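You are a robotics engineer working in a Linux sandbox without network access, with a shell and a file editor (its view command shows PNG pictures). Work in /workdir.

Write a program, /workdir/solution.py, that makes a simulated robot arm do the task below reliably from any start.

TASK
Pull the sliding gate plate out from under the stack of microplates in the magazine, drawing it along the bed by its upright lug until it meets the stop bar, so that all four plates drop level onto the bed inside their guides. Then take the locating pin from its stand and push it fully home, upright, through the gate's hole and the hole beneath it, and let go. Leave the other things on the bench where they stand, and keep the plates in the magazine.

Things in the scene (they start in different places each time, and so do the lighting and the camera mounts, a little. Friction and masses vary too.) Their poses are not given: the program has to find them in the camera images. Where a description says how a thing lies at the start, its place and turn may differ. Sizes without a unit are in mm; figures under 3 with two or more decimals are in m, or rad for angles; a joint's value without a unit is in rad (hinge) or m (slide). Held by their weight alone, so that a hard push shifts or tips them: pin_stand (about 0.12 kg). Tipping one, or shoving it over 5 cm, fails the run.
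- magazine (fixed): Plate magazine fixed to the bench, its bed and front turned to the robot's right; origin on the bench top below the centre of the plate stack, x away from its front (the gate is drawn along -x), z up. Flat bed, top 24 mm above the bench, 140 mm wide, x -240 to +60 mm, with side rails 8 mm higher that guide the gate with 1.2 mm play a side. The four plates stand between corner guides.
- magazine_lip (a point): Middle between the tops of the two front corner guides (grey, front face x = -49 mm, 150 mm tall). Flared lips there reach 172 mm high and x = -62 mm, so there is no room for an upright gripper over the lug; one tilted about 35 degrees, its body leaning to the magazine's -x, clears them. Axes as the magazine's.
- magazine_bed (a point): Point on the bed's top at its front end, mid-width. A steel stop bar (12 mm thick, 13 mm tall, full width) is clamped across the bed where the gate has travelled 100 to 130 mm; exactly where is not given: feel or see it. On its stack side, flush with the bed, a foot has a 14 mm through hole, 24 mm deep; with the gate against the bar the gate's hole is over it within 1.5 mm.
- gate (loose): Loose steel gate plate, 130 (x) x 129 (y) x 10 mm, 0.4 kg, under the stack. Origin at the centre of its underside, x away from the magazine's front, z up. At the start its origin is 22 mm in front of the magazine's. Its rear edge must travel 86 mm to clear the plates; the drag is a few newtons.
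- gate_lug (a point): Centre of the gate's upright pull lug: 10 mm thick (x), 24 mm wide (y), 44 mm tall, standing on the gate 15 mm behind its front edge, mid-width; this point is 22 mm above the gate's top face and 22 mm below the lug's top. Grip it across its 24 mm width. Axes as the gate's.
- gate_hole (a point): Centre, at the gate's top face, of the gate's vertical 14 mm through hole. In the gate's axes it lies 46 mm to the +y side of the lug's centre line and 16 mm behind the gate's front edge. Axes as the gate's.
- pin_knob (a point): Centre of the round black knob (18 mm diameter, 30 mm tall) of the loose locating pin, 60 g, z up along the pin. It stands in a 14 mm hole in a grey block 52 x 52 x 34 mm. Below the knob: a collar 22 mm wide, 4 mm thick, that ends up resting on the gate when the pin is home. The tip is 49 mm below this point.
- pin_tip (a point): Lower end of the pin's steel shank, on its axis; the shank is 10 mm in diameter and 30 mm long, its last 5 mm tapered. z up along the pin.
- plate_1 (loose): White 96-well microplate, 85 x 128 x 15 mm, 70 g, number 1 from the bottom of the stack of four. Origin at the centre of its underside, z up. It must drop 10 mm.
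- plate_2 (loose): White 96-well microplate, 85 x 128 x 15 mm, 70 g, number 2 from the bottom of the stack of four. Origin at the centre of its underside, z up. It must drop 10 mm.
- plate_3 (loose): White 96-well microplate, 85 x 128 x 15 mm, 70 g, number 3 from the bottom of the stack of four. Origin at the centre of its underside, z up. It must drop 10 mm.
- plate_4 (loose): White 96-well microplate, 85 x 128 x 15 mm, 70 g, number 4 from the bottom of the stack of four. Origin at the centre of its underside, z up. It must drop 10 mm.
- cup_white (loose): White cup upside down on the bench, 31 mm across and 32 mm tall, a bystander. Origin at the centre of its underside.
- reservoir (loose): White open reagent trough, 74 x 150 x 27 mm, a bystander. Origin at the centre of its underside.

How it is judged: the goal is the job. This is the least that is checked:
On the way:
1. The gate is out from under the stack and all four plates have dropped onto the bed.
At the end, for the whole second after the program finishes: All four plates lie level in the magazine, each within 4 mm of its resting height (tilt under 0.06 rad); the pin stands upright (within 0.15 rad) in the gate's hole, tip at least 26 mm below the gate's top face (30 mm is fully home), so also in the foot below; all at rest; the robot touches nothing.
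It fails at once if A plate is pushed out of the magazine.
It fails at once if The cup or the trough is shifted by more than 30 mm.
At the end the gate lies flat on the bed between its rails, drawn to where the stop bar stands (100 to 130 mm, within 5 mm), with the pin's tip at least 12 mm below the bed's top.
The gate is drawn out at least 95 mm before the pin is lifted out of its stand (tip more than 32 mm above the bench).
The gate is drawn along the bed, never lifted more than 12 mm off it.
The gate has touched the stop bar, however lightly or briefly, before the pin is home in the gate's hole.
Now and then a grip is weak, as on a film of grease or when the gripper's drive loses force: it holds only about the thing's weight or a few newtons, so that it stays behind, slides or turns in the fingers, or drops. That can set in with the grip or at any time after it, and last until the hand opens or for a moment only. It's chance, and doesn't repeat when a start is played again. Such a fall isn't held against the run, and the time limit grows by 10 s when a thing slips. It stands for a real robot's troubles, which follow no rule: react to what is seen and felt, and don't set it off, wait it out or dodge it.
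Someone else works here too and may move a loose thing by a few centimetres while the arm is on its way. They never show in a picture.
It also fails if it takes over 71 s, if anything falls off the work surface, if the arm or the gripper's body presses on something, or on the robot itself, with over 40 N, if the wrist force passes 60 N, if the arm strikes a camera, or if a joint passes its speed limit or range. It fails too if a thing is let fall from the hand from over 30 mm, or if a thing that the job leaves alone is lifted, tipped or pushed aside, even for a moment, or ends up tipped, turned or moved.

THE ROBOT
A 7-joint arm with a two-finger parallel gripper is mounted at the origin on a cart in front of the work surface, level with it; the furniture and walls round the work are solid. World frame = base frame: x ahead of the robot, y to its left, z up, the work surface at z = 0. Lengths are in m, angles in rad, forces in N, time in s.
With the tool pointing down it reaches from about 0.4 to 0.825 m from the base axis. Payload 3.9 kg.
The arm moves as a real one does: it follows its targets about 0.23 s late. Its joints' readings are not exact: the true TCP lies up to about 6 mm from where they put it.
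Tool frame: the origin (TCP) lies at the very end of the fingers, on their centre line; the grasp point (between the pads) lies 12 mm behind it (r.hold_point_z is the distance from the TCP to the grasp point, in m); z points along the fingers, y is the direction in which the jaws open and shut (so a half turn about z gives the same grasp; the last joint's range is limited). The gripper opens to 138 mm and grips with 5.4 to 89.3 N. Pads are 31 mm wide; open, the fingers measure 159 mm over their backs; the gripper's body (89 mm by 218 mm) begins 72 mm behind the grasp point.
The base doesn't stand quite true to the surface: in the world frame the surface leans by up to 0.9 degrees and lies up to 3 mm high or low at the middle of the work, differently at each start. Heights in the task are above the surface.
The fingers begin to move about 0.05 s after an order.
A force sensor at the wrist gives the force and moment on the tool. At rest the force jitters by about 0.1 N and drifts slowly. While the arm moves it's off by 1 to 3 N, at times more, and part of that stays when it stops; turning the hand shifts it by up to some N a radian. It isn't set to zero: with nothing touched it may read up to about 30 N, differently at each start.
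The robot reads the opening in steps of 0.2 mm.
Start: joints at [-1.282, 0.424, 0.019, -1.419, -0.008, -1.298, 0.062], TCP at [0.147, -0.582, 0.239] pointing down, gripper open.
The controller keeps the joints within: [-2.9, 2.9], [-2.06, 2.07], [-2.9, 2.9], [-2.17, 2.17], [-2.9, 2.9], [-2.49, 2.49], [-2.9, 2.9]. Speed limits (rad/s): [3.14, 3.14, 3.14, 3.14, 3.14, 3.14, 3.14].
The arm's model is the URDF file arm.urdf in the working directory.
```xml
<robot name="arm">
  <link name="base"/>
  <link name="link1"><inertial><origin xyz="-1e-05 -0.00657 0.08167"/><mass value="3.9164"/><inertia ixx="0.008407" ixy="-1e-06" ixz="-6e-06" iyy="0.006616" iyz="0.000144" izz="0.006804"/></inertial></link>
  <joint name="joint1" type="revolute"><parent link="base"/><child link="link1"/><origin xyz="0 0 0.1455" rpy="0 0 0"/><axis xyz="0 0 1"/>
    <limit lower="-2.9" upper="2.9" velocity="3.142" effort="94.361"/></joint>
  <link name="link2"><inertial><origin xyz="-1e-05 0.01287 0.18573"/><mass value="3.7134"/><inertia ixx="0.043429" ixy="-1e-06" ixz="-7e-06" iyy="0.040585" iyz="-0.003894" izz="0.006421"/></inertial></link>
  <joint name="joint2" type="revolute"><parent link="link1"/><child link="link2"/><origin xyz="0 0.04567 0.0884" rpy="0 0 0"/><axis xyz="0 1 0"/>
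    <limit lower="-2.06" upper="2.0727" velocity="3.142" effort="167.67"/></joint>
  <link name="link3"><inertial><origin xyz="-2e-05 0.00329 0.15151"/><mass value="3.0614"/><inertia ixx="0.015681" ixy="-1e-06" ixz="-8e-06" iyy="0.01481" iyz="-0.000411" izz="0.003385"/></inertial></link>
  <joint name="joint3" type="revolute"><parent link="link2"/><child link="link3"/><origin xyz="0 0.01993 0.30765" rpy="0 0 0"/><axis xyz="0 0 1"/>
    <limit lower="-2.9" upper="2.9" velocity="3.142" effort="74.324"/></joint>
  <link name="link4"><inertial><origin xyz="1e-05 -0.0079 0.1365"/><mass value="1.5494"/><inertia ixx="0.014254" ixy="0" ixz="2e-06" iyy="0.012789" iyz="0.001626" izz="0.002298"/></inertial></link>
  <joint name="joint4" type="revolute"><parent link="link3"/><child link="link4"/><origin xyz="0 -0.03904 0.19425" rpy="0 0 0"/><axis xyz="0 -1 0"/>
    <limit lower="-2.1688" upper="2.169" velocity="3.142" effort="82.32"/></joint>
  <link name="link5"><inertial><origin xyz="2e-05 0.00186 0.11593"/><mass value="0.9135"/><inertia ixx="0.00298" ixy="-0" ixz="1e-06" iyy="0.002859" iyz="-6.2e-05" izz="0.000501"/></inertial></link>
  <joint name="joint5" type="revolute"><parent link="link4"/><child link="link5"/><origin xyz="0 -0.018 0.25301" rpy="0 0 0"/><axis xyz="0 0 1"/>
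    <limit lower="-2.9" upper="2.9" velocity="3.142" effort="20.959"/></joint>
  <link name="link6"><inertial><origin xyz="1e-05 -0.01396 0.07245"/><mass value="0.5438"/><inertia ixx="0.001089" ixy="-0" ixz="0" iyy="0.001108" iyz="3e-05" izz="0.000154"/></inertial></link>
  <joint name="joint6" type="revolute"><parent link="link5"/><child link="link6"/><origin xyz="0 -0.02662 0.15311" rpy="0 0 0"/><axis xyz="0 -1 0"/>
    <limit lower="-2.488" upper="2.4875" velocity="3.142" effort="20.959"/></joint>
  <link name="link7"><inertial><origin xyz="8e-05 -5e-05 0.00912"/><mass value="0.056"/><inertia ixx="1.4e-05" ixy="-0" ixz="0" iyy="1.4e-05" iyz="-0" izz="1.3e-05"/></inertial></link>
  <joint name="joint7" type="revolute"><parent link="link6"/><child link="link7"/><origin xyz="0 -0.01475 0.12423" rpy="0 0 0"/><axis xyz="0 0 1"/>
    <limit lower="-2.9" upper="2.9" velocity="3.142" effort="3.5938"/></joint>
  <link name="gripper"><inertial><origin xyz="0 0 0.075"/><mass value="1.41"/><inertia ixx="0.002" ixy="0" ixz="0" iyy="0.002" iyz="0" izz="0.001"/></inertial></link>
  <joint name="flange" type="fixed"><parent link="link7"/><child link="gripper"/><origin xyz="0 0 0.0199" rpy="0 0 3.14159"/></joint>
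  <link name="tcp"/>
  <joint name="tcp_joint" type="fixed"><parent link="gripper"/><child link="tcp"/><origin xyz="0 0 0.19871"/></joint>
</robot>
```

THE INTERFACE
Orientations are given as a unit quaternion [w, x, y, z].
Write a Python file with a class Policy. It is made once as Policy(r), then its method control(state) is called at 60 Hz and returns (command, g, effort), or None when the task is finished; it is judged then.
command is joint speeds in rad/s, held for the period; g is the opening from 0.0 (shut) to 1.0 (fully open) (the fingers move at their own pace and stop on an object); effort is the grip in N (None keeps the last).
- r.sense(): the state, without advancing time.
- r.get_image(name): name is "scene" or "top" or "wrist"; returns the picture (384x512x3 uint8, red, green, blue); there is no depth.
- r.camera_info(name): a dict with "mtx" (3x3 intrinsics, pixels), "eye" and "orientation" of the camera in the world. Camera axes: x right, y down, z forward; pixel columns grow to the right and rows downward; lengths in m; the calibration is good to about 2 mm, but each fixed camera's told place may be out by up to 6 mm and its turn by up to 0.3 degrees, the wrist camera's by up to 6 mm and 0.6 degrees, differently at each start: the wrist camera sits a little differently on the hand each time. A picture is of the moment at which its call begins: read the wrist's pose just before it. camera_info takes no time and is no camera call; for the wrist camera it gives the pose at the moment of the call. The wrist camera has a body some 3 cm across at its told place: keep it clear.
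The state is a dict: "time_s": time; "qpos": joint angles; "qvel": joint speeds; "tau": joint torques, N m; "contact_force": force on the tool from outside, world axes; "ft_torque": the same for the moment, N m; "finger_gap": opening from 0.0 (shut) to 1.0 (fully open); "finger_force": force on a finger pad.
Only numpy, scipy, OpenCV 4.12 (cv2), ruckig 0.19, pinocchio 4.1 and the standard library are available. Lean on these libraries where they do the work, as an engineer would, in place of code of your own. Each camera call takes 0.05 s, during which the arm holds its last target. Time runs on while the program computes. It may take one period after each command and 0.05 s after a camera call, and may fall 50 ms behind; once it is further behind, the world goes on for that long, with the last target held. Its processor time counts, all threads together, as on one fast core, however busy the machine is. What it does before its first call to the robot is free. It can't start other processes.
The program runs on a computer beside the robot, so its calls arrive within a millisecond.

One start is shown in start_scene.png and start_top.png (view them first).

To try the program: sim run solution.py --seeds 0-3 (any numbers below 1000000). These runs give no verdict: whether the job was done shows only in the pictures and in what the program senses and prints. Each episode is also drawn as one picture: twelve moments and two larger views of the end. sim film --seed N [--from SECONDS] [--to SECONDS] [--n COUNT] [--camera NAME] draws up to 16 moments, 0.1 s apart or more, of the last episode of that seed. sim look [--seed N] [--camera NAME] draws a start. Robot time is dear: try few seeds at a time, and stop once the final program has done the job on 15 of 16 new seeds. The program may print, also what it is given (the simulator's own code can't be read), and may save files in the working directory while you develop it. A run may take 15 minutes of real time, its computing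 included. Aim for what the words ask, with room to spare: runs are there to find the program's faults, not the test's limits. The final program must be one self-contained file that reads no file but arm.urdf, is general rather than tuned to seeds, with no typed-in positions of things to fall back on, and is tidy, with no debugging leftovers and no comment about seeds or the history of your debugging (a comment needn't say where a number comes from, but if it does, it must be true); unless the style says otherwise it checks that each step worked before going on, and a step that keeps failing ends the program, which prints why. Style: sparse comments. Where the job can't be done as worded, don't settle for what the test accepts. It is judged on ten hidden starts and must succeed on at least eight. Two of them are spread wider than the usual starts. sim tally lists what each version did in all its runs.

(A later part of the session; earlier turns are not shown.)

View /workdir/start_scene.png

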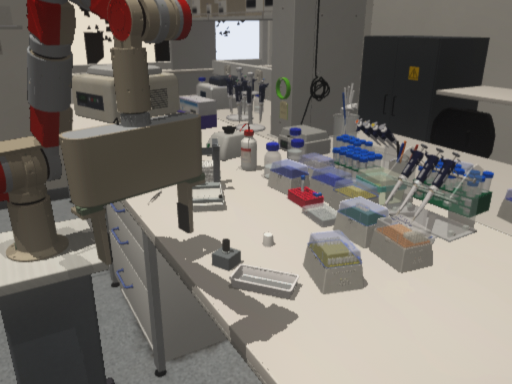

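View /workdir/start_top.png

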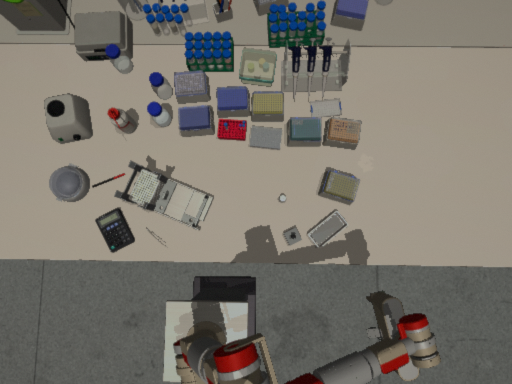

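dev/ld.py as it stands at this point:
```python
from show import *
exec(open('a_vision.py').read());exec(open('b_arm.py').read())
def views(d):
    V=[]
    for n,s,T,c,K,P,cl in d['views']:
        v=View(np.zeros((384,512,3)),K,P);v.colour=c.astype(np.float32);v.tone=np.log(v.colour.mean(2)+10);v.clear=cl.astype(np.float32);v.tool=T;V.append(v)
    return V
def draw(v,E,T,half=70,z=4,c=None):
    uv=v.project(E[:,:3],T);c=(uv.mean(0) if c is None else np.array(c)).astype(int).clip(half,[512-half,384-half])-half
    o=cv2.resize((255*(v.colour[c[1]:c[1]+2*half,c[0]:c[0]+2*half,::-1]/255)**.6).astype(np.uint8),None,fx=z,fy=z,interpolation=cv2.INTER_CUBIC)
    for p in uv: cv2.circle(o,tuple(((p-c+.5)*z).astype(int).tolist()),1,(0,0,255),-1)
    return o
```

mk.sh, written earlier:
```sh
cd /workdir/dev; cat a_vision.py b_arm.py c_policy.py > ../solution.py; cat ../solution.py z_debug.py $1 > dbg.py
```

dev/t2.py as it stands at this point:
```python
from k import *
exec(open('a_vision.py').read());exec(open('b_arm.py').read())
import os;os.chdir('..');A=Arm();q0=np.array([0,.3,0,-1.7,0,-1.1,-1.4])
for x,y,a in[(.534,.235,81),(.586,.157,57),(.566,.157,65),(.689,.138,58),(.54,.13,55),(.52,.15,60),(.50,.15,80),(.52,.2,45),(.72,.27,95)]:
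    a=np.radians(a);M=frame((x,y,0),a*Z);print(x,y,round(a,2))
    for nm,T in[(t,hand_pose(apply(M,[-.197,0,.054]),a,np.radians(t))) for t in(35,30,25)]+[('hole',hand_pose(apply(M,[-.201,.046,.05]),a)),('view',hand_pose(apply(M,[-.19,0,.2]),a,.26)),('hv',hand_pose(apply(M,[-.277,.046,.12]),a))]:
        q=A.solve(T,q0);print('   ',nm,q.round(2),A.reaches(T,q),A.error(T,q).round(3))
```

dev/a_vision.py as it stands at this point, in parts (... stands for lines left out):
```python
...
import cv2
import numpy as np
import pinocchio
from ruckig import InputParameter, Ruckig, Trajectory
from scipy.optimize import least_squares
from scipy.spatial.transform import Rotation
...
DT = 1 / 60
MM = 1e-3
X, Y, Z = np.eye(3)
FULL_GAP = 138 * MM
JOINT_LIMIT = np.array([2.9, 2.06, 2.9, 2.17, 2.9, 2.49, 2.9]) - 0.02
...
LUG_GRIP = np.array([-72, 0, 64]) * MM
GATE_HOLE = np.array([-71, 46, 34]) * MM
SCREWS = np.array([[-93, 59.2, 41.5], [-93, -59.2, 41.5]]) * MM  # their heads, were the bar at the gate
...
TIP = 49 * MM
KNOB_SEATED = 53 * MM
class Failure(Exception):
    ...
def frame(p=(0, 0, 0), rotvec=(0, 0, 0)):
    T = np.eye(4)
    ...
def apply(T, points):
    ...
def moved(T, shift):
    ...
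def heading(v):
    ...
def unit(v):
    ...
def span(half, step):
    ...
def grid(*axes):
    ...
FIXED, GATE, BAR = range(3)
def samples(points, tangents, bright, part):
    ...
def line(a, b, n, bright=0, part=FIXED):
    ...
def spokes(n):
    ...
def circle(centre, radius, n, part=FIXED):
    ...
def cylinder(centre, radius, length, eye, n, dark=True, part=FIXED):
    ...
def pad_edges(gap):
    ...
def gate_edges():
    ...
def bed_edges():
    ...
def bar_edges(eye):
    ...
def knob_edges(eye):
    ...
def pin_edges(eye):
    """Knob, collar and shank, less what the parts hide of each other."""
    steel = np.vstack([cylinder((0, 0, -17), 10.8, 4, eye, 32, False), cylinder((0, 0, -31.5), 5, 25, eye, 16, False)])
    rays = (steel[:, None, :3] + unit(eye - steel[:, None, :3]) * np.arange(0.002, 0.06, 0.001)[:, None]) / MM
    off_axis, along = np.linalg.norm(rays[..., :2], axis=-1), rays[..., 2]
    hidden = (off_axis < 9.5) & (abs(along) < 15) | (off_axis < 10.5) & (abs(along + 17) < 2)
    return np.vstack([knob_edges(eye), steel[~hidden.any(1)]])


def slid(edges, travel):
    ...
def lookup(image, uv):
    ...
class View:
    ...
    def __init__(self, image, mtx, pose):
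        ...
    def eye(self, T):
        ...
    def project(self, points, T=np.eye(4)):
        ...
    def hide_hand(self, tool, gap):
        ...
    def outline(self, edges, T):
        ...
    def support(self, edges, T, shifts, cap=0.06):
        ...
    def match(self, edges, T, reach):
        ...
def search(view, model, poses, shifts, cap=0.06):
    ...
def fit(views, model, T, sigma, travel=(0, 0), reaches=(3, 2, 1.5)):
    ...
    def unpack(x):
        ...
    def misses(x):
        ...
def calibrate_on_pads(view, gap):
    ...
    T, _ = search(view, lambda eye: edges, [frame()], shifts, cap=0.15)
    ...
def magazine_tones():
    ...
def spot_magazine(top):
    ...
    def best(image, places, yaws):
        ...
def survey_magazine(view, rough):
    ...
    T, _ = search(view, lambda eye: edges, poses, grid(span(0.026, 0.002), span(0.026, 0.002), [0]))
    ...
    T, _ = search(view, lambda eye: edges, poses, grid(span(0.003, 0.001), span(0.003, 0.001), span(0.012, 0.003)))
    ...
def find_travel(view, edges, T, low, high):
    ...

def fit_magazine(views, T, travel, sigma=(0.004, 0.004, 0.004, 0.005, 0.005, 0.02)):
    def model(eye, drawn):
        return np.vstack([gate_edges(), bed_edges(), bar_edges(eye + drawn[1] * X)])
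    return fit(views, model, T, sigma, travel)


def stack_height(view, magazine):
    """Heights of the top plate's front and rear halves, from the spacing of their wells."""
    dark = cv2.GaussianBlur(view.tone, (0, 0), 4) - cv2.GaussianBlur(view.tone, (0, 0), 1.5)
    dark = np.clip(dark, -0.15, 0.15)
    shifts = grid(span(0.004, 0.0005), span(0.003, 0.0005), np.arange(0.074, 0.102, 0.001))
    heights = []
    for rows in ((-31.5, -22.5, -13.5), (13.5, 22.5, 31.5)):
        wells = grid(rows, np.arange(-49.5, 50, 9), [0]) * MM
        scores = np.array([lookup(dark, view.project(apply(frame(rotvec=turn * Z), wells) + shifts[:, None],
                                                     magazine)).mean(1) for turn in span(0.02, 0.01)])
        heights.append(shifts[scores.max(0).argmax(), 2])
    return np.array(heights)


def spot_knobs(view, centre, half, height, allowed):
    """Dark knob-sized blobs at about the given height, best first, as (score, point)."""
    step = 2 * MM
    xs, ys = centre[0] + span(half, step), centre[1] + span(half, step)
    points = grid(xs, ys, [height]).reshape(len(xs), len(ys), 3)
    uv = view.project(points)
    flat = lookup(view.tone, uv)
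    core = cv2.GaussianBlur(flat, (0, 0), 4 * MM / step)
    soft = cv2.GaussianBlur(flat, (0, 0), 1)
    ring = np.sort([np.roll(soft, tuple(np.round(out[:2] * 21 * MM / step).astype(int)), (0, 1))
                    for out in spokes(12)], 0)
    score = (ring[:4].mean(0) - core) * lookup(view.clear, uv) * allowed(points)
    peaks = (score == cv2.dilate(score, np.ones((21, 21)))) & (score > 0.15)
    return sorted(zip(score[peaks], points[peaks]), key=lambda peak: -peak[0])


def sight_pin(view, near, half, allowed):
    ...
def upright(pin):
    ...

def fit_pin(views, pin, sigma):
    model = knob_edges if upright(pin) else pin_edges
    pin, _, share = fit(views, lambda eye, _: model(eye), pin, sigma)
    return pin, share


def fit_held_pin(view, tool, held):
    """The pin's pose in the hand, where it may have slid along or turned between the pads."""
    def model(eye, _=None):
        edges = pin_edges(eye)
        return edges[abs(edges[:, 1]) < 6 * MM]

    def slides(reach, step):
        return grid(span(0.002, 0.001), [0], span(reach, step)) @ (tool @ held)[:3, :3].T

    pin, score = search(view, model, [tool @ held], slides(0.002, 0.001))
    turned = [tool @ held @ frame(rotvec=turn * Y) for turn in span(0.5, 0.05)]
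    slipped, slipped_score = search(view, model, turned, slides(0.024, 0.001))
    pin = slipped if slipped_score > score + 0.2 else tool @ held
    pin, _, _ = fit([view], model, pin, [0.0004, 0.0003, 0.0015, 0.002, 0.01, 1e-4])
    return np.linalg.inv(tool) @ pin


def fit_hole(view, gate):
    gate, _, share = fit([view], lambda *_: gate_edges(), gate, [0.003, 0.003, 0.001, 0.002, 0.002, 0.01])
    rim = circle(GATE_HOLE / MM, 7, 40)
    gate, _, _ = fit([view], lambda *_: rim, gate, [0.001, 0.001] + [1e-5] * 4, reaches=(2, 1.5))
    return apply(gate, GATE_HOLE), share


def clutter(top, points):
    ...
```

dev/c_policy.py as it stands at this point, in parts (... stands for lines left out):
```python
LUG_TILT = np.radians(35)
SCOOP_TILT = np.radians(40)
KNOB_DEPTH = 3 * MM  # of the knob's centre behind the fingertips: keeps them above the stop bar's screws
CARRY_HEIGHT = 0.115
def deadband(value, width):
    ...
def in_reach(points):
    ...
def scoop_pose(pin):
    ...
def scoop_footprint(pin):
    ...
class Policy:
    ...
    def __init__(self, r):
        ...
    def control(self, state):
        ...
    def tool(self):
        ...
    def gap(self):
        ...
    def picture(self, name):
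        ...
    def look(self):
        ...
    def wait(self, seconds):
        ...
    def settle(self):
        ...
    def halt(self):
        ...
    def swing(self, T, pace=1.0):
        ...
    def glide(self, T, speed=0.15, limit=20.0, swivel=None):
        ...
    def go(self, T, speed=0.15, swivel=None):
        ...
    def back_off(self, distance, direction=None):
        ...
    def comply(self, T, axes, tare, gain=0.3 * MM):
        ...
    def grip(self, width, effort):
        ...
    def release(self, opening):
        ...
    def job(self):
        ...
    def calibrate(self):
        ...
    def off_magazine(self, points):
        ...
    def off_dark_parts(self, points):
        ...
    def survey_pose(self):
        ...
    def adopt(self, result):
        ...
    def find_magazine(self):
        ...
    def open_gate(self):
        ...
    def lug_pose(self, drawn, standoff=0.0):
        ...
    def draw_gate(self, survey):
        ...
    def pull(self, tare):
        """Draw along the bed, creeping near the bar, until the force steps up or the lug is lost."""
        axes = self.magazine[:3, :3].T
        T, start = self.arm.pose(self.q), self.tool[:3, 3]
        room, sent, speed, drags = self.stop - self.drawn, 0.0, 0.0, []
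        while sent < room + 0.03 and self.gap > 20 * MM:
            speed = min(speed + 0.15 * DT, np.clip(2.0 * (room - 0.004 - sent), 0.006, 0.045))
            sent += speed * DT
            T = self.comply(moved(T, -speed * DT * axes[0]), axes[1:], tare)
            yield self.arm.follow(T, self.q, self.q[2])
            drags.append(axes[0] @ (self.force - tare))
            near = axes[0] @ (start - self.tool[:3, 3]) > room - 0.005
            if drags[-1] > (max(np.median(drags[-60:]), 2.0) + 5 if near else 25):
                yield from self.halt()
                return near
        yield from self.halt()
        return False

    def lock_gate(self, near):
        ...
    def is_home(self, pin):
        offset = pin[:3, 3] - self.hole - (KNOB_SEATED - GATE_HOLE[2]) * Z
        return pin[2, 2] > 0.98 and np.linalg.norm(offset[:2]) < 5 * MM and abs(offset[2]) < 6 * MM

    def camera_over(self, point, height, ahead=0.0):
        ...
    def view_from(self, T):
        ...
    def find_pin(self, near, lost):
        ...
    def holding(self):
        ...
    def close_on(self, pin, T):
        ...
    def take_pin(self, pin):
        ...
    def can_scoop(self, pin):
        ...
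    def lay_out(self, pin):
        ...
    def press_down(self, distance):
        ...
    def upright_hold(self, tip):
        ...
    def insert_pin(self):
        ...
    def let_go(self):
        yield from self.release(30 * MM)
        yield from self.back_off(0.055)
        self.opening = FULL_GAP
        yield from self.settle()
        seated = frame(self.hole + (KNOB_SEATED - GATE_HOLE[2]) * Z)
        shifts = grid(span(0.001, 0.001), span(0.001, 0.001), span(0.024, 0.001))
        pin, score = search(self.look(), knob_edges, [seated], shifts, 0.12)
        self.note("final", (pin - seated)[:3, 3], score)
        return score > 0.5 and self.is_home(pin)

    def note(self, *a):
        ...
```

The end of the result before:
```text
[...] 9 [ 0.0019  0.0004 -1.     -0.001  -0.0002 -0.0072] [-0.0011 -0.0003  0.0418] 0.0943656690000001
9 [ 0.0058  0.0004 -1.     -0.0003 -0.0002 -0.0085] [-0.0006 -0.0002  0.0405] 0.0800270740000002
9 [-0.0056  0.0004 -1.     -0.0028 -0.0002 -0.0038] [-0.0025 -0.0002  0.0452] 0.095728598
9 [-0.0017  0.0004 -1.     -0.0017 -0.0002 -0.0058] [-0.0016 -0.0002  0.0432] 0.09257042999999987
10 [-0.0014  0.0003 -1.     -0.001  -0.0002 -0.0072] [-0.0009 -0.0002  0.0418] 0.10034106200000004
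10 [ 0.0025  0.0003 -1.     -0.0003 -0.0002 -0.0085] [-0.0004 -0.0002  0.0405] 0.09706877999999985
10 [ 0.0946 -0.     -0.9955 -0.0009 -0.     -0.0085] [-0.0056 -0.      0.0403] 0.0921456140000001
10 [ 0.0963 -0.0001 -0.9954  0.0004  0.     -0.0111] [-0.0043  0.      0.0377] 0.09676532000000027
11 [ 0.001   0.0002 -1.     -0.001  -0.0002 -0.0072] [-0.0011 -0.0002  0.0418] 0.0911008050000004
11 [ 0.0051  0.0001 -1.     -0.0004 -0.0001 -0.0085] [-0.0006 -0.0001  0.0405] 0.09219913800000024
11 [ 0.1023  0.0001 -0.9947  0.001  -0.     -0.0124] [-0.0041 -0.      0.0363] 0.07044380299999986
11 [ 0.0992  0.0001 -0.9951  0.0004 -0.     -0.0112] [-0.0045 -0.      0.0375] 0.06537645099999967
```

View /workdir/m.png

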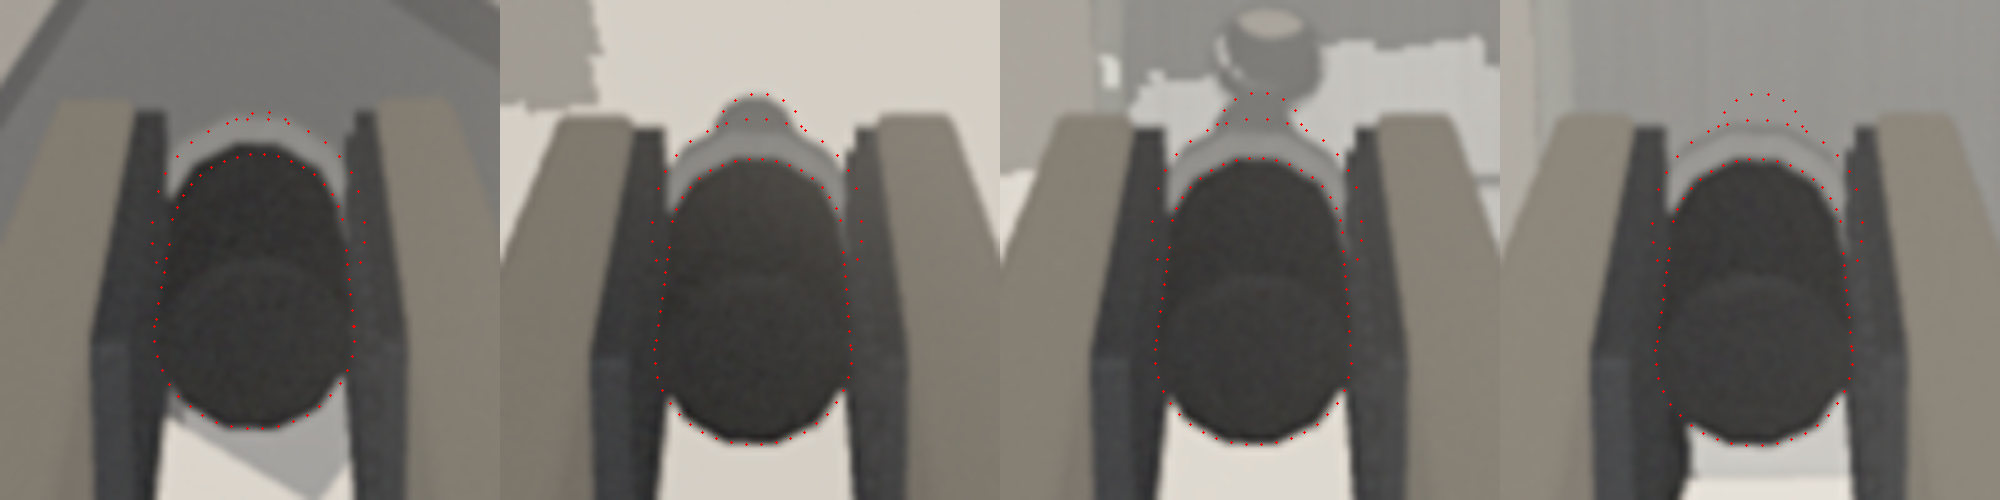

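```bash
cd /workdir/dev; python3 - <<'E'
s=open('a_vision.py').read()
s=s.replace("cylinder((0, 0, -17), 10.8, 4, eye, 32, False), cylinder((0, 0, -31.5), 5, 25, eye, 16, False)])","cylinder((0, 0, -16.5), 10.4, 2, eye, 32, False),\n                       cylinder((0, 0, -31), 4.8, 24, eye, 16, False)])")
s=s.replace("(off_axis < 10.5) & (abs(along + 17) < 2)","(off_axis < 10.2) & (abs(along + 17) < 2)")
a=s.index('def fit_held_pin');b=s.index('def fit_hole')
s=s[:a]+'''def fit_held_pin(view, tool, held):
    """The pin's pose in the hand, where it may have slid along or turned between the pads."""
    def between_pads(model):
        return lambda eye, _=None: (lambda edges: edges[abs(edges[:, 1]) < 6 * MM])(model(eye))

    pin = tool @ held
    slides = grid(span(0.0015, 0.0005), [0], [0]) @ pin[:3, :3].T
    if search(view, between_pads(knob_edges), [pin], slides, 0.1)[1] < 0.8 or has_moved(view, pin):
        pass
'''+s[b:]
s=s[:a]+'''def fit_held_pin(view, tool, held):
    """The pin's pose in the hand, where it may have slid along or turned between the pads."""
    def model(eye, _=None):
        edges = pin_edges(eye)
        return edges[abs(edges[:, 1]) < 6 * MM]

    pin = tool @ held
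    arcs = model(view.eye(pin))
    arcs = arcs[arcs[:, 6:9].any(1)]
    _, _, good, visible = view.match(arcs, pin, 2)
    if good[visible].sum() < 0.75 * visible.sum():
        turned = [pin @ frame(rotvec=turn * Y) for turn in span(0.5, 0.025)]
        slides = grid(span(0.001, 0.001), [0], span(0.024, 0.001)) @ pin[:3, :3].T
        pin, _ = search(view, model, turned, slides, 0.12)
    pin, _, _ = fit([view], model, pin, [0.0004, 0.0003, 0.0015, 0.002, 0.01, 1e-4])
    return np.linalg.inv(tool) @ pin


'''+s[s.index('def fit_hole'):]
open('a_vision.py','w').write(s)
E
sh mk.sh; python3 -c "
from ld import *
import time
d=load(-1);V=views(d)
held=frame((-.001,0,-.007),np.pi*Y);I=[]
for i in(9,10,11):
  for h in(held,frame((0,0,-.007),np.pi*Y),held@frame((0,0,.008)),held@frame((0,0,.004)),held@frame(rotvec=.2*Y)):
    t=time.process_time();h=fit_held_pin(V[i],V[i].tool,h);print(i,h[:3,2:].T.ravel(),apply(h,-TIP*Z),time.process_time()-t)
"; cd ..; sim run dev/dbg.py --seeds 2-5
```

```text
9 [-0.0023  0.0004 -1.     -0.001  -0.0003 -0.0071] [-0.0008 -0.0003  0.0419] 0.03222155300000007
9 [ 0.0019  0.0005 -1.     -0.0003 -0.0003 -0.0085] [-0.0004 -0.0003  0.0405] 0.023074669999999964
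9 [ 0.0034  0.0005 -1.     -0.     -0.0003 -0.0092] [-0.0002 -0.0003  0.0398] 0.07544418000000008
9 [ 0.0034  0.0005 -1.     -0.     -0.0003 -0.0092] [-0.0002 -0.0003  0.0398] 0.074952884
9 [-0.0023  0.0004 -1.     -0.001  -0.0003 -0.0071] [-0.0008 -0.0003  0.0419] 0.07986812499999996
10 [-0.0043  0.0004 -1.     -0.001  -0.0002 -0.0071] [-0.0008 -0.0003  0.0419] 0.02450066999999989
10 [-0.0014  0.0004 -1.     -0.0003 -0.0002 -0.0085] [-0.0002 -0.0002  0.0405] 0.024652585000000116
10 [-0.      0.0004 -1.      0.     -0.0002 -0.0091] [ 0.     -0.0002  0.0399] 0.0797503719999999
10 [ 0.0417 -0.     -0.9991  0.0002 -0.0001 -0.0096] [-0.0019 -0.0001  0.0393] 0.08957767499999991
10 [ 0.0397 -0.0001 -0.9992 -0.0008 -0.     -0.0077] [-0.0027 -0.      0.0412] 0.0884788809999999
11 [ 0.0032  0.0002 -1.     -0.0011 -0.0001 -0.0072] [-0.0012 -0.0001  0.0418] 0.02591071399999989
11 [ 0.0043  0.0002 -1.     -0.0003 -0.0001 -0.0086] [-0.0005 -0.0001  0.0404] 0.023347366999999952
11 [ 0.0448 -0.     -0.999  -0.0019  0.     -0.0061] [-0.0041  0.      0.0428] 0.07709179799999966
11 [ 0.0448 -0.     -0.999  -0.0019  0.     -0.0061] [-0.0041  0.      0.0428] 0.07660273300000009
11 [ 0.0447  0.     -0.999  -0.0016  0.     -0.0066] [-0.0038  0.      0.0423] 0.07701234999999995
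seed 2: ran (29.81 s, 0.86 s of it while the program computed)
  peaks (forces smoothed over 0.04 s; joint_speed as a share of its limit): {'wrist_N': 18.76, 'joint_speed': 0.48}
  printed:
    3.1 mag [0.6858 0.1418 0.0003] [0.001  0.0028 0.9971] [-0.001   0.1097] 0.8
    5.1 mag [ 0.6856  0.1421 -0.0025] [0.0032 0.0068 0.9971] [0.0002 0.1102] 0.7
    19.8 mag [ 0.6853  0.1421 -0.0011] [0.0034 0.0079 0.9975] [0.1085 0.1102] 0.82
    21.8 mag [ 0.6858  0.1417 -0.0026] [0.0041 0.0086 0.9932] [0.1088 0.1117] 0.65
    28.3 mag [ 0.686   0.1417 -0.0014] [0.004  0.0091 0.9946] [0.1101 0.11  ] 0.86
    28.3 drop [0.093 0.082] [ 0.013 -0.002]
    Giving up: the gate is drawn but the plates have not dropped
seed 3: ran (34.14 s, 1.12 s of it while the program computed)
  peaks (forces smoothed over 0.04 s; joint_speed as a share of its limit): {'wrist_N': 16.8, 'joint_speed': 0.48}
  printed:
    3.4 mag [ 0.6072  0.1389 -0.0033] [-0.0007  0.0089  1.2451] [-0.0002  0.125 ] 0.75
    5.4 mag [ 0.6075  0.1389 -0.0071] [0.0005 0.0193 1.244 ] [0.0005 0.1258] 0.69
    16.3 mag [ 0.6073  0.1392 -0.0072] [0.     0.019  1.2441] [0.1275 0.1259] 0.79
    16.3 drop [0.089 0.093] [0.006 0.013]
    18.7 first [[ 0.     0.     1.   ]
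     [ 0.388 -0.329  0.053]]
    20.0 pin [[-0.0005 -0.0001  1.    ]
     [ 0.3878 -0.3293  0.0447]] 1.0 0.967391304347826
    21.9 last [ 0.3873 -0.3298  0.0447] 1.0
    25.6 hole [ 0.4989 -0.0317  0.0298] 0.6447368421052632 [[-0.      0.     -1.    ]
     [-0.001  -0.     -0.0029]]
    25.6 held [[-0.0108  0.     -0.9999]
     [-0.0007 -0.0001 -0.0027]]
    31.0 depth 0.03152693660228868 0.031820855719048996
    32.8 final [-0.001 -0.001 -0.005] 1.0
    Done: the gate is drawn, the plates are down and the pin is home.
seed 4: ran (38.7 s, 0.97 s of it while the program computed)
  peaks (forces smoothed over 0.04 s; joint_speed as a share of its limit): {'wrist_N': 24.68, 'joint_speed': 0.5}
  printed:
    3.0 mag [0.5903 0.1613 0.0013] [-0.0001  0.0054  0.9983] [-0.0018  0.1093] 0.74
    5.2 mag [ 0.5914  0.161  -0.0013] [0.0027 0.0115 0.9938] [0.0004 0.1099] 0.72
    16.0 mag [0.5907 0.1608 0.    ] [0.0027 0.0123 0.9944] [0.1091 0.1092] 0.81
    16.0 drop [0.089 0.084] [0.01  0.009]
    18.6 first [[ 0.     0.     1.   ]
     [ 0.591 -0.307  0.053]]
    20.0 pin [[ 0.001   0.0003  1.    ]
     [ 0.5913 -0.3074  0.0517]] 0.9974178 1.0
    21.7 last [ 0.5913 -0.3074  0.0517] 1.0
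    25.4 hole [0.4528 0.0365 0.0356] 0.8947368421052632 [[ 0.0018  0.     -1.    ]
     [-0.0012 -0.     -0.0029]]
    25.4 held [[ 0.0026  0.0003 -1.    ]
     [-0.0013 -0.0002 -0.0033]]
    30.8 depth 0.031380693856098235 0.031536785599145196
    32.6 final [ 0.    -0.001 -0.007] 1.0
    36.0 first [[0.     0.     1.    ]
     [0.452  0.0356 0.025 ]]
    37.4 pin [[0.0127 0.0079 0.9999]
     [0.4537 0.037  0.0536]] 1.0 1.0
    Done: the gate is drawn, the plates are down and the pin is home.
seed 5: ran (34.79 s, 1.36 s of it while the program computed)
  peaks (forces smoothed over 0.04 s; joint_speed as a share of its limit): {'wrist_N': 15.42, 'joint_speed': 0.49}
  printed:
    3.5 mag [0.6506 0.1577 0.0015] [0.0023 0.0055 1.0943] [-0.0002  0.1259] 0.78
    5.6 mag [ 0.6508  0.1584 -0.0012] [0.0083 0.0038 1.0933] [0.0005 0.127 ] 0.76
    16.8 mag [ 0.6502  0.1585 -0.0008] [0.0075 0.0038 1.0936] [0.1264 0.126 ] 0.76
    16.8 drop [0.088 0.092] [0.007 0.015]
    19.1 first [[ 0.     0.     1.   ]
     [ 0.648 -0.23   0.053]]
    20.8 pin [[ 0.0009 -0.0004  1.    ]
     [ 0.6473 -0.2296  0.0483]] 1.0 1.0
    22.6 last [ 0.6468 -0.2301  0.0483] 1.0
    26.2 hole [0.5178 0.0051 0.0342] 0.6842105263157895 [[ 0.0006  0.     -1.    ]
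     [ 0.     -0.     -0.0028]]
    26.2 held [[-0.0067  0.0002 -1.    ]
     [ 0.0002 -0.0001 -0.0022]]
    31.7 depth 0.031509853730944296 0.03183704910804893
    33.4 final [-0.001 -0.001 -0.005] 1.0
    Done: the gate is drawn, the plates are down and the pin is home.
seed 2 drawn, picture: /workdir/pics/film_15_2.png
seed 3 drawn, picture: /workdir/pics/film_15_3.png
seed 4 drawn, picture: /workdir/pics/film_15_4.png
seed 5 drawn, picture: /workdir/pics/film_15_5.png
4 run
```

```bash
cd /workdir/dev; ls runs; python3 -c "
from ld import *
I=[]
for k in(-4,-3,-2,-1):
  d=load(k);V=views(d);print(d['mag'][:2,3],len(V))
  ids=[i for i,v in enumerate(V) if i>1 and v.tool[2,3]>.24]
  I.append(np.vstack([draw(V[i],samples(grid(np.arange(-31.5,32,9),np.arange(-49.5,50,9),[z]),0,0,0),d['mag'],80,3) for i,z in((ids[0],93),(ids[-1],83))]))
  if d['mag'][0,3]>.68: d['log']=[l for l in d['log'] if 10<l[0]['time_s']];trace(d,['pull'],12)
cv2.imwrite('../m.png',np.hstack(I))
"
```

View /workdir/m.png

```text
1799222061.9.pkl
1799222382.7.pkl
1799222396.6.pkl
1799222402.3.pkl
1799222405.4.pkl
[0.686  0.1417] 7
10.01 pull [-152.6    0.4   52.8] [-7.6 -0.1  0.2] [0. 0. 0.] 23.8 25.0
10.21 pull [-158.5    0.2   53.1] [-5.5  0.2 -0.2] [-0.5 -0.3  0.5] 23.8 25.0
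10.41 pull [-162.6    0.3   53. ] [-3.9  0.  -0.2] [-0.1 -0.3  1.1] 23.8 25.0
10.61 pull [-165.4    0.3   52.8] [-2.7 -0.  -0.1] [-0.1 -0.5  0.9] 23.8 25.0
10.81 pull [-167.3    0.4   52.7] [-2.  -0.1 -0.1] [ 0.3 -0.3  1.3] 23.8 25.0
11.01 pull [-168.8    0.4   52.7] [-1.8 -0.1 -0.1] [-0.1 -0.6  1.7] 23.8 25.0
11.21 pull [-170.     0.4   52.6] [-1.8 -0.1 -0. ] [-0.  -0.6  1.8] 23.8 25.0
11.41 pull [-171.2    0.4   52.5] [-1.7 -0.1  0. ] [ 0.  -0.4  2. ] 23.8 25.0
11.61 pull [-172.5    0.4   52.5] [-1.7 -0.1  0. ] [ 0.2 -0.1  1.7] 23.8 25.0
11.81 pull [-173.7    0.4   52.5] [-1.7 -0.1  0. ] [ 0.1 -0.8  1.9] 23.8 25.0
12.01 pull [-174.9    0.4   52.4] [-1.7 -0.1  0.1] [ 0.1 -0.5  2.1] 23.8 25.0
12.21 pull [-176.1    0.4   52.4] [-1.7 -0.1  0.1] [ 0.2 -0.7  1.6] 23.8 25.0
12.41 pull [-176.9    0.4   52.4] [-2.1 -0.1  0. ] [ 2.  -0.8  0.7] 23.8 25.0
12.61 pull [-177.     0.6   52.5] [-3.2 -0.3 -0.2] [ 5.  -1.7 -0.3] 23.8 25.0
12.81 pull [-177.1    0.8   52.7] [-4.3 -0.5 -0.5] [ 6.2 -1.4 -0.5] 23.8 25.0
13.01 pull [-177.2    0.9   52.9] [-5.4 -0.7 -0.9] [ 6.9 -1.3 -1. ] 23.8 25.0
13.21 pull [-177.3    1.2   53.2] [-6.5 -0.9 -1.4] [ 7.9 -1.5 -1.1] 23.8 25.0
13.41 pull [-177.4    1.3   53.4] [-7.6 -1.1 -1.8] [ 9.7 -1.9 -1.3] 23.8 25.0
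13.61 pull [-177.5    1.4   53.6] [-8.7 -1.2 -2.2] [11.3 -2.2 -1.4] 23.8 25.0
13.81 pull [-177.5    1.6   53.8] [-9.8 -1.3 -2.6] [13.3 -2.5 -1.2] 23.8 25.0
14.01 pull [-177.6    1.7   53.9] [-10.9  -1.5  -2.9] [14.8 -3.  -1.5] 23.8 25.0
14.21 pull [-177.8    1.8   54. ] [-12.   -1.7  -3.3] [16.6 -3.6 -2.2] 23.8 25.0
14.41 pull [-178.3    1.8   54.2] [-12.6  -1.8  -3.7] [16.9 -3.9 -0.3] 23.8 25.0
14.61 pull [-179.1    1.8   54.4] [-13.1  -1.9  -4. ] [17.6 -3.5  1.1] 23.8 25.0
14.81 pull [-179.9    1.8   54.6] [-13.5  -2.   -4.2] [17.5 -3.7  1.5] 23.8 25.0
15.01 pull [-181.     1.8   54.9] [-13.5  -2.   -4.5] [17.1 -3.5  1.8] 23.8 25.0
15.21 pull [-182.1    1.8   55.1] [-13.7  -2.1  -4.8] [17.1 -3.4  2. ] 23.8 25.0
15.41 pull [-183.1    1.8   55.3] [-13.8  -2.2  -5. ] [16.7 -3.7  2.7] 23.8 25.0
15.61 pull [-184.2    1.8   55.4] [-14.   -2.2  -5.1] [16.6 -3.3  3. ] 23.8 25.0
15.81 pull [-185.3    1.8   55.6] [-14.1  -2.3  -5.3] [16.5 -3.4  2.7] 23.8 25.0
16.01 pull [-186.4    1.8   55.7] [-14.2  -2.4  -5.4] [16.  -3.4  3.2] 23.8 25.0
16.21 pull [-187.5    1.8   55.8] [-14.3  -2.4  -5.5] [15.9 -3.6  3.1] 23.8 25.0
16.41 pull [-188.6    1.8   55.9] [-14.4  -2.5  -5.6] [15.6 -3.4  3.1] 23.8 25.0
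16.61 pull [-189.7    1.8   56. ] [-14.5  -2.6  -5.6] [15.6 -3.   3. ] 23.8 25.0
16.81 pull [-190.9    1.8   56. ] [-14.5  -2.6  -5.7] [15.  -3.4  3. ] 23.8 25.0
16.86 halt [-191.1    1.8   56. ] [0. 0. 0.] [14.7 -3.   3. ] 23.8 25.0
17.01 halt [-191.3    1.8   56. ] [0.2 0.  0. ] [12.1 -2.2  2.9] 23.8 25.0
24.38 pull [-174.6    0.4   53.3] [ 0.1 -0.   0. ] [ 0.2 -0.3  4.2] 23.8 25.0
24.52 pull [-174.6    0.4   53.3] [-0.7 -0.   0. ] [ 0.  -0.1  4.1] 23.8 25.0
24.73 pull [-174.6    0.4   53.3] [-1.9 -0.   0. ] [ 0.1 -0.1  4.2] 23.8 25.0
24.93 pull [-175.3    0.5   53.2] [-2.4 -0.1  0.1] [ 1.  -0.3  6.7] 23.8 25.0
25.12 pull [-176.     0.3   53.2] [-3.   0.1  0.1] [ 3.8 -0.1  5.6] 23.8 25.0
25.32 pull [-176.3    0.3   53.3] [-3.9  0.1 -0. ] [ 6.7 -1.   2.1] 23.8 25.0
25.34 halt [-176.3    0.3   53.3] [0. 0. 0.] [ 6.7 -1.3  1.8] 23.8 25.0
25.52 halt [-176.3    0.3   53.4] [ 0. -0. -0.] [ 7.3 -1.2  1.6] 23.8 25.0
[0.6073 0.1392] 11
[0.6502 0.1585] 11
[0.5907 0.1608] 14
```

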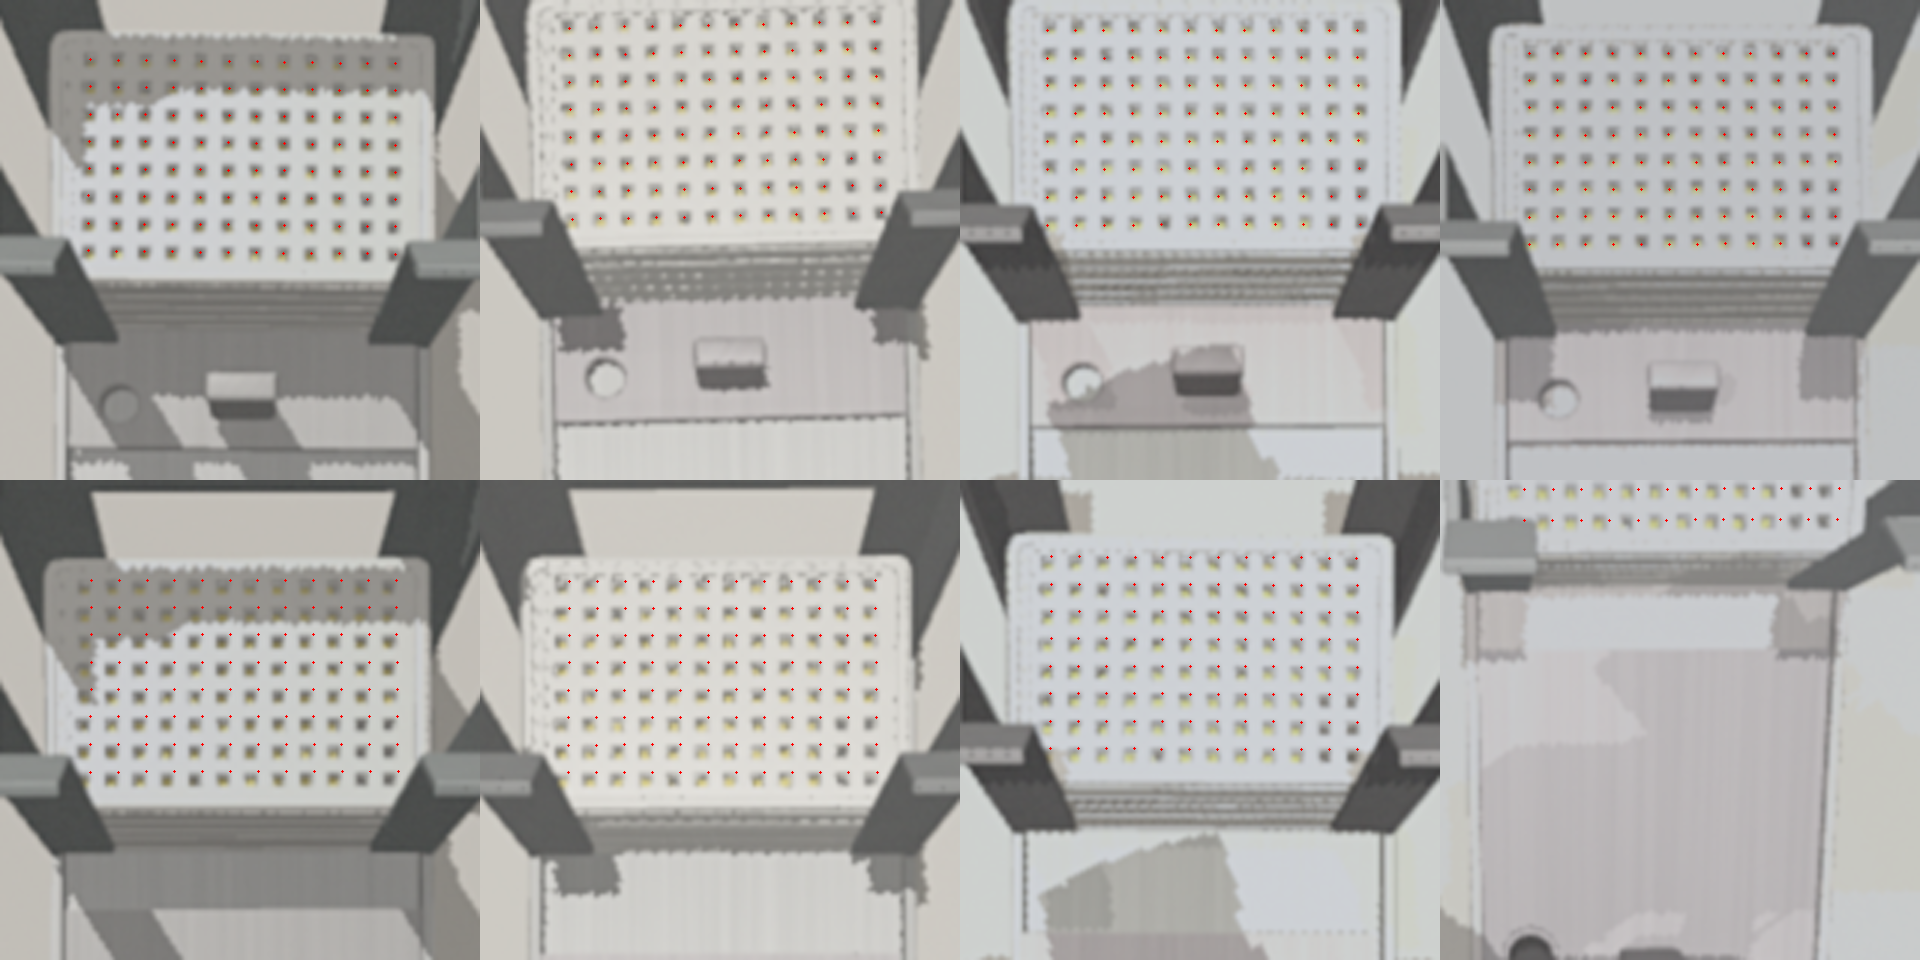

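```bash
cd /workdir/dev; python3 - <<'E'
s=open('a_vision.py').read()
a=s.index('def stack_height');b=s.index('def spot_knobs')
s=s[:a]+'''def stack_top(view, magazine):
    """Height and pitch of the top plate, from its grid of wells."""
    blue = np.log(view.colour[..., 2] + 10)
    wells = grid(np.arange(-31.5, 32, 9), np.arange(-49.5, 50, 9), [0]) * MM
    dark = np.clip(cv2.GaussianBlur(blue, (0, 0), 4) - cv2.GaussianBlur(blue, (0, 0), 1.2), -0.1, 0.15)
    shifts = grid(span(0.004, 0.001), span(0.003, 0.001), np.arange(0.077, 0.1, 0.004))
    x = np.r_[shifts[lookup(dark, view.project(wells + shifts[:, None], magazine)).mean(1).argmax()], 0, 0]

    def pixels(x):
        return view.project(wells, magazine @ frame(x[:3], (0, x[3], x[4])))

    window = grid(span(3.5, 0.5), span(3.5, 0.5))
    for _ in range(3):
        patch = lookup(blue, pixels(x)[:, None] + window)
        weight = np.maximum(np.median(patch, 1, keepdims=True) - patch, 0) + 1e-6
        centres = pixels(x) + weight @ window / weight.sum(1, keepdims=True)
        x = least_squares(lambda x: (pixels(x) - centres).ravel(), x, loss="cauchy", f_scale=0.4, x_scale="jac").x
    return x[2:4]


'''+s[b:]
open('a_vision.py','w').write(s)
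s=open('c_policy.py').read()
s=s.replace("stack_height","stack_top").replace('''                drop = stack - stack_top(view, magazine)
                self.note("drop", stack, drop)
                if drop.mean() < 5 * MM or drop.min() < 3 * MM:
                    raise Failure("the gate is drawn but the plates have not dropped")''','''                drop, pitch = stack - stack_top(view, magazine)
                self.note("drop", stack, drop, pitch)
                if drop < 4 * MM or abs(pitch) > 0.08:
                    raise Failure("the gate is drawn but the plates have not dropped level")''')
s=s.replace("self.drawn, 0.0, 0.0, []","self.drawn, 0.0, 0.0, [0.0]")
s=s.replace('''            drags.append(axes[0] @ (self.force - tare))
            near = axes[0] @ (start - self.tool[:3, 3]) > room - 0.005
            if drags[-1] > (max(np.median(drags[-60:]), 2.0) + 5 if near else 25):''','''            drag = axes[0] @ (self.force - tare)
            near = axes[0] @ (start - self.tool[:3, 3]) > room - 0.005
            if not near:
                drags.append(drag)
            if drag > (max(np.median(drags[-30:]), 2.0) + 4 if near else 18):''')
s=s.replace("and abs(offset[2]) < 6 * MM","and abs(offset[2]) < 9 * MM")
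s=s.replace("shifts = grid(span(0.001, 0.001), span(0.001, 0.001), span(0.024, 0.001))","shifts = grid([0], span(0.003, 0.001), span(0.024, 0.001)) @ self.magazine[:3, :3].T")
open('c_policy.py','w').write(s)
E
sh mk.sh; python3 -c "
from ld import *
import time
for k in range(5):
  d=load(k);V=views(d);t=time.process_time()
  print([stack_top(v,d['mag']) for i,v in enumerate(V) if i>1 and v.tool[2,3]>.24 and v.tool[2,2]>-.98],time.process_time()-t)
d=load(-1);trace(d,['pull'],12)
for k in range(5):
  d=load(k);f=[(np.linalg.norm(s['contact_force']-d['log'][max(0,i-60)][0]['contact_force']),s['time_s'],ph) for i,(s,q,ph) in enumerate(d['log'])];print(max(f))
"
```

```text
[array([ 0.0909, -0.0185]), array([ 0.0812, -0.0159])] 0.0379648840000002
[array([ 0.092 , -0.0159]), array([ 0.0816, -0.0109]), array([ 0.0819, -0.0071])] 0.07030991799999997
[array([ 0.0946, -0.0315]), array([ 0.0845, -0.0308])] 0.03767887599999997
[array([ 0.0926, -0.0182]), array([ 0.0823, -0.0158])] 0.052139863999999925
[array([ 0.0895, -0.0031]), array([ 0.0794, -0.0056])] 0.050334300999999915
7.74 pull [-64.8   0.1  53.3] [-0.4 -0.2 -0. ] [0. 0. 0.] 23.8 25.0
7.94 pull [-64.8   0.1  53.3] [-4.2 -0.2 -0.1] [0.  0.1 0.3] 23.8 25.0
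8.14 pull [-64.9   0.1  53.3] [-12.7  -0.2  -0.1] [ 1.4 -0.6 -1. ] 23.8 25.0
8.34 pull [-70.2   0.4  53.2] [-16.4  -0.5  -0. ] [3.5 0.7 3.9] 23.8 25.0
8.54 pull [-81.9   0.3  53.2] [-13.7  -0.4   0.1] [3.3 1.2 3.7] 23.8 25.0
8.74 pull [-92.7   0.1  53.2] [-11.8  -0.2   0.1] [3.3 0.5 2.3] 23.8 25.0
8.94 pull [-102.3    0.1   53.2] [-11.3  -0.2   0.2] [3.6 0.3 1.6] 23.8 25.0
9.14 pull [-111.3    0.3   53.2] [-11.3  -0.3   0.2] [ 2.9 -0.2  2. ] 23.8 25.0
9.34 pull [-120.5    0.2   53.1] [-11.   -0.3   0.2] [2.4 0.4 1.7] 23.8 25.0
9.54 pull [-130.    -0.1   53.1] [-10.6   0.1   0.2] [1.6 0.6 1.5] 23.8 25.0
9.74 pull [-138.9   -0.1   53.1] [-10.7   0.1   0.2] [1.3 0.2 0.7] 23.8 25.0
9.94 pull [-147.7   -0.1   53.1] [-9.   0.   0.2] [1.6 0.4 0.1] 23.8 25.0
10.14 pull [-155.    -0.1   53.1] [-6.3  0.1  0.2] [ 1.3  0.5 -0.4] 23.8 25.0
10.34 pull [-160.2   -0.2   53.1] [-4.3  0.1  0.2] [ 0.7  0.4 -1.2] 23.8 25.0
10.54 pull [-163.6   -0.1   53.1] [-2.9  0.1  0.1] [ 0.8  0.6 -1.3] 23.8 25.0
10.74 pull [-165.9   -0.1   53.2] [-2.   0.1  0.1] [ 0.6  0.5 -1.9] 23.8 25.0
10.94 pull [-167.5   -0.1   53.2] [-1.6  0.1  0. ] [ 1.1  0.5 -1.8] 23.8 25.0
11.14 pull [-168.8   -0.1   53.3] [-1.5  0.1 -0. ] [ 1.   0.4 -1.8] 23.8 25.0
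11.34 pull [-170.    -0.1   53.3] [-1.5  0.1 -0. ] [ 0.8  0.8 -1.8] 23.8 25.0
11.54 pull [-170.9   -0.    53.3] [-1.8  0.  -0.1] [ 1.   0.7 -2.2] 23.8 25.0
11.74 pull [-171.9    0.2   53.3] [-2.  -0.2 -0.1] [ 1.1  0.6 -2. ] 23.8 25.0
11.94 pull [-173.1    0.2   53.3] [-2.  -0.2 -0.1] [ 0.9  0.2 -1.9] 23.8 25.0
12.14 pull [-174.3    0.2   53.3] [-2.  -0.2 -0.1] [ 0.8  0.2 -2.1] 23.8 25.0
12.34 pull [-175.5    0.2   53.2] [-2.  -0.2 -0.1] [ 1.2  0.5 -1.8] 23.8 25.0
12.54 pull [-176.3    0.3   53.3] [-2.4 -0.3 -0.2] [ 1.9  0.1 -2.7] 23.8 25.0
12.74 pull [-176.5    0.5   53.5] [-3.4 -0.5 -0.5] [ 5.9 -0.1 -4.2] 23.8 25.0
12.94 pull [-176.6    0.6   53.6] [-4.5 -0.6 -0.8] [ 7.  -0.3 -4.1] 23.8 25.0
13.07 halt [-176.7    0.7   53.8] [0. 0. 0.] [ 7.7 -0.4 -4.4] 23.8 25.0
13.14 halt [-176.7    0.7   53.9] [ 0.  -0.  -0.1] [ 7.7 -0.3 -4.2] 23.8 25.0
(np.float64(13.699540567857515), 32.1167, 'lock_gate/halt')
(np.float64(22.338428728782283), 17.175, 'open_gate/draw_gate/release/wait')
(np.float64(18.216179126918), 31.1083, 'lock_gate/insert_pin/let_go/release/wait')
(np.float64(16.94451921047662), 32.7583, 'lock_gate/insert_pin/let_go/back_off/glide')
(np.float64(26.94887093805148), 31.925, 'lock_gate/insert_pin/let_go/back_off/glide')
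```

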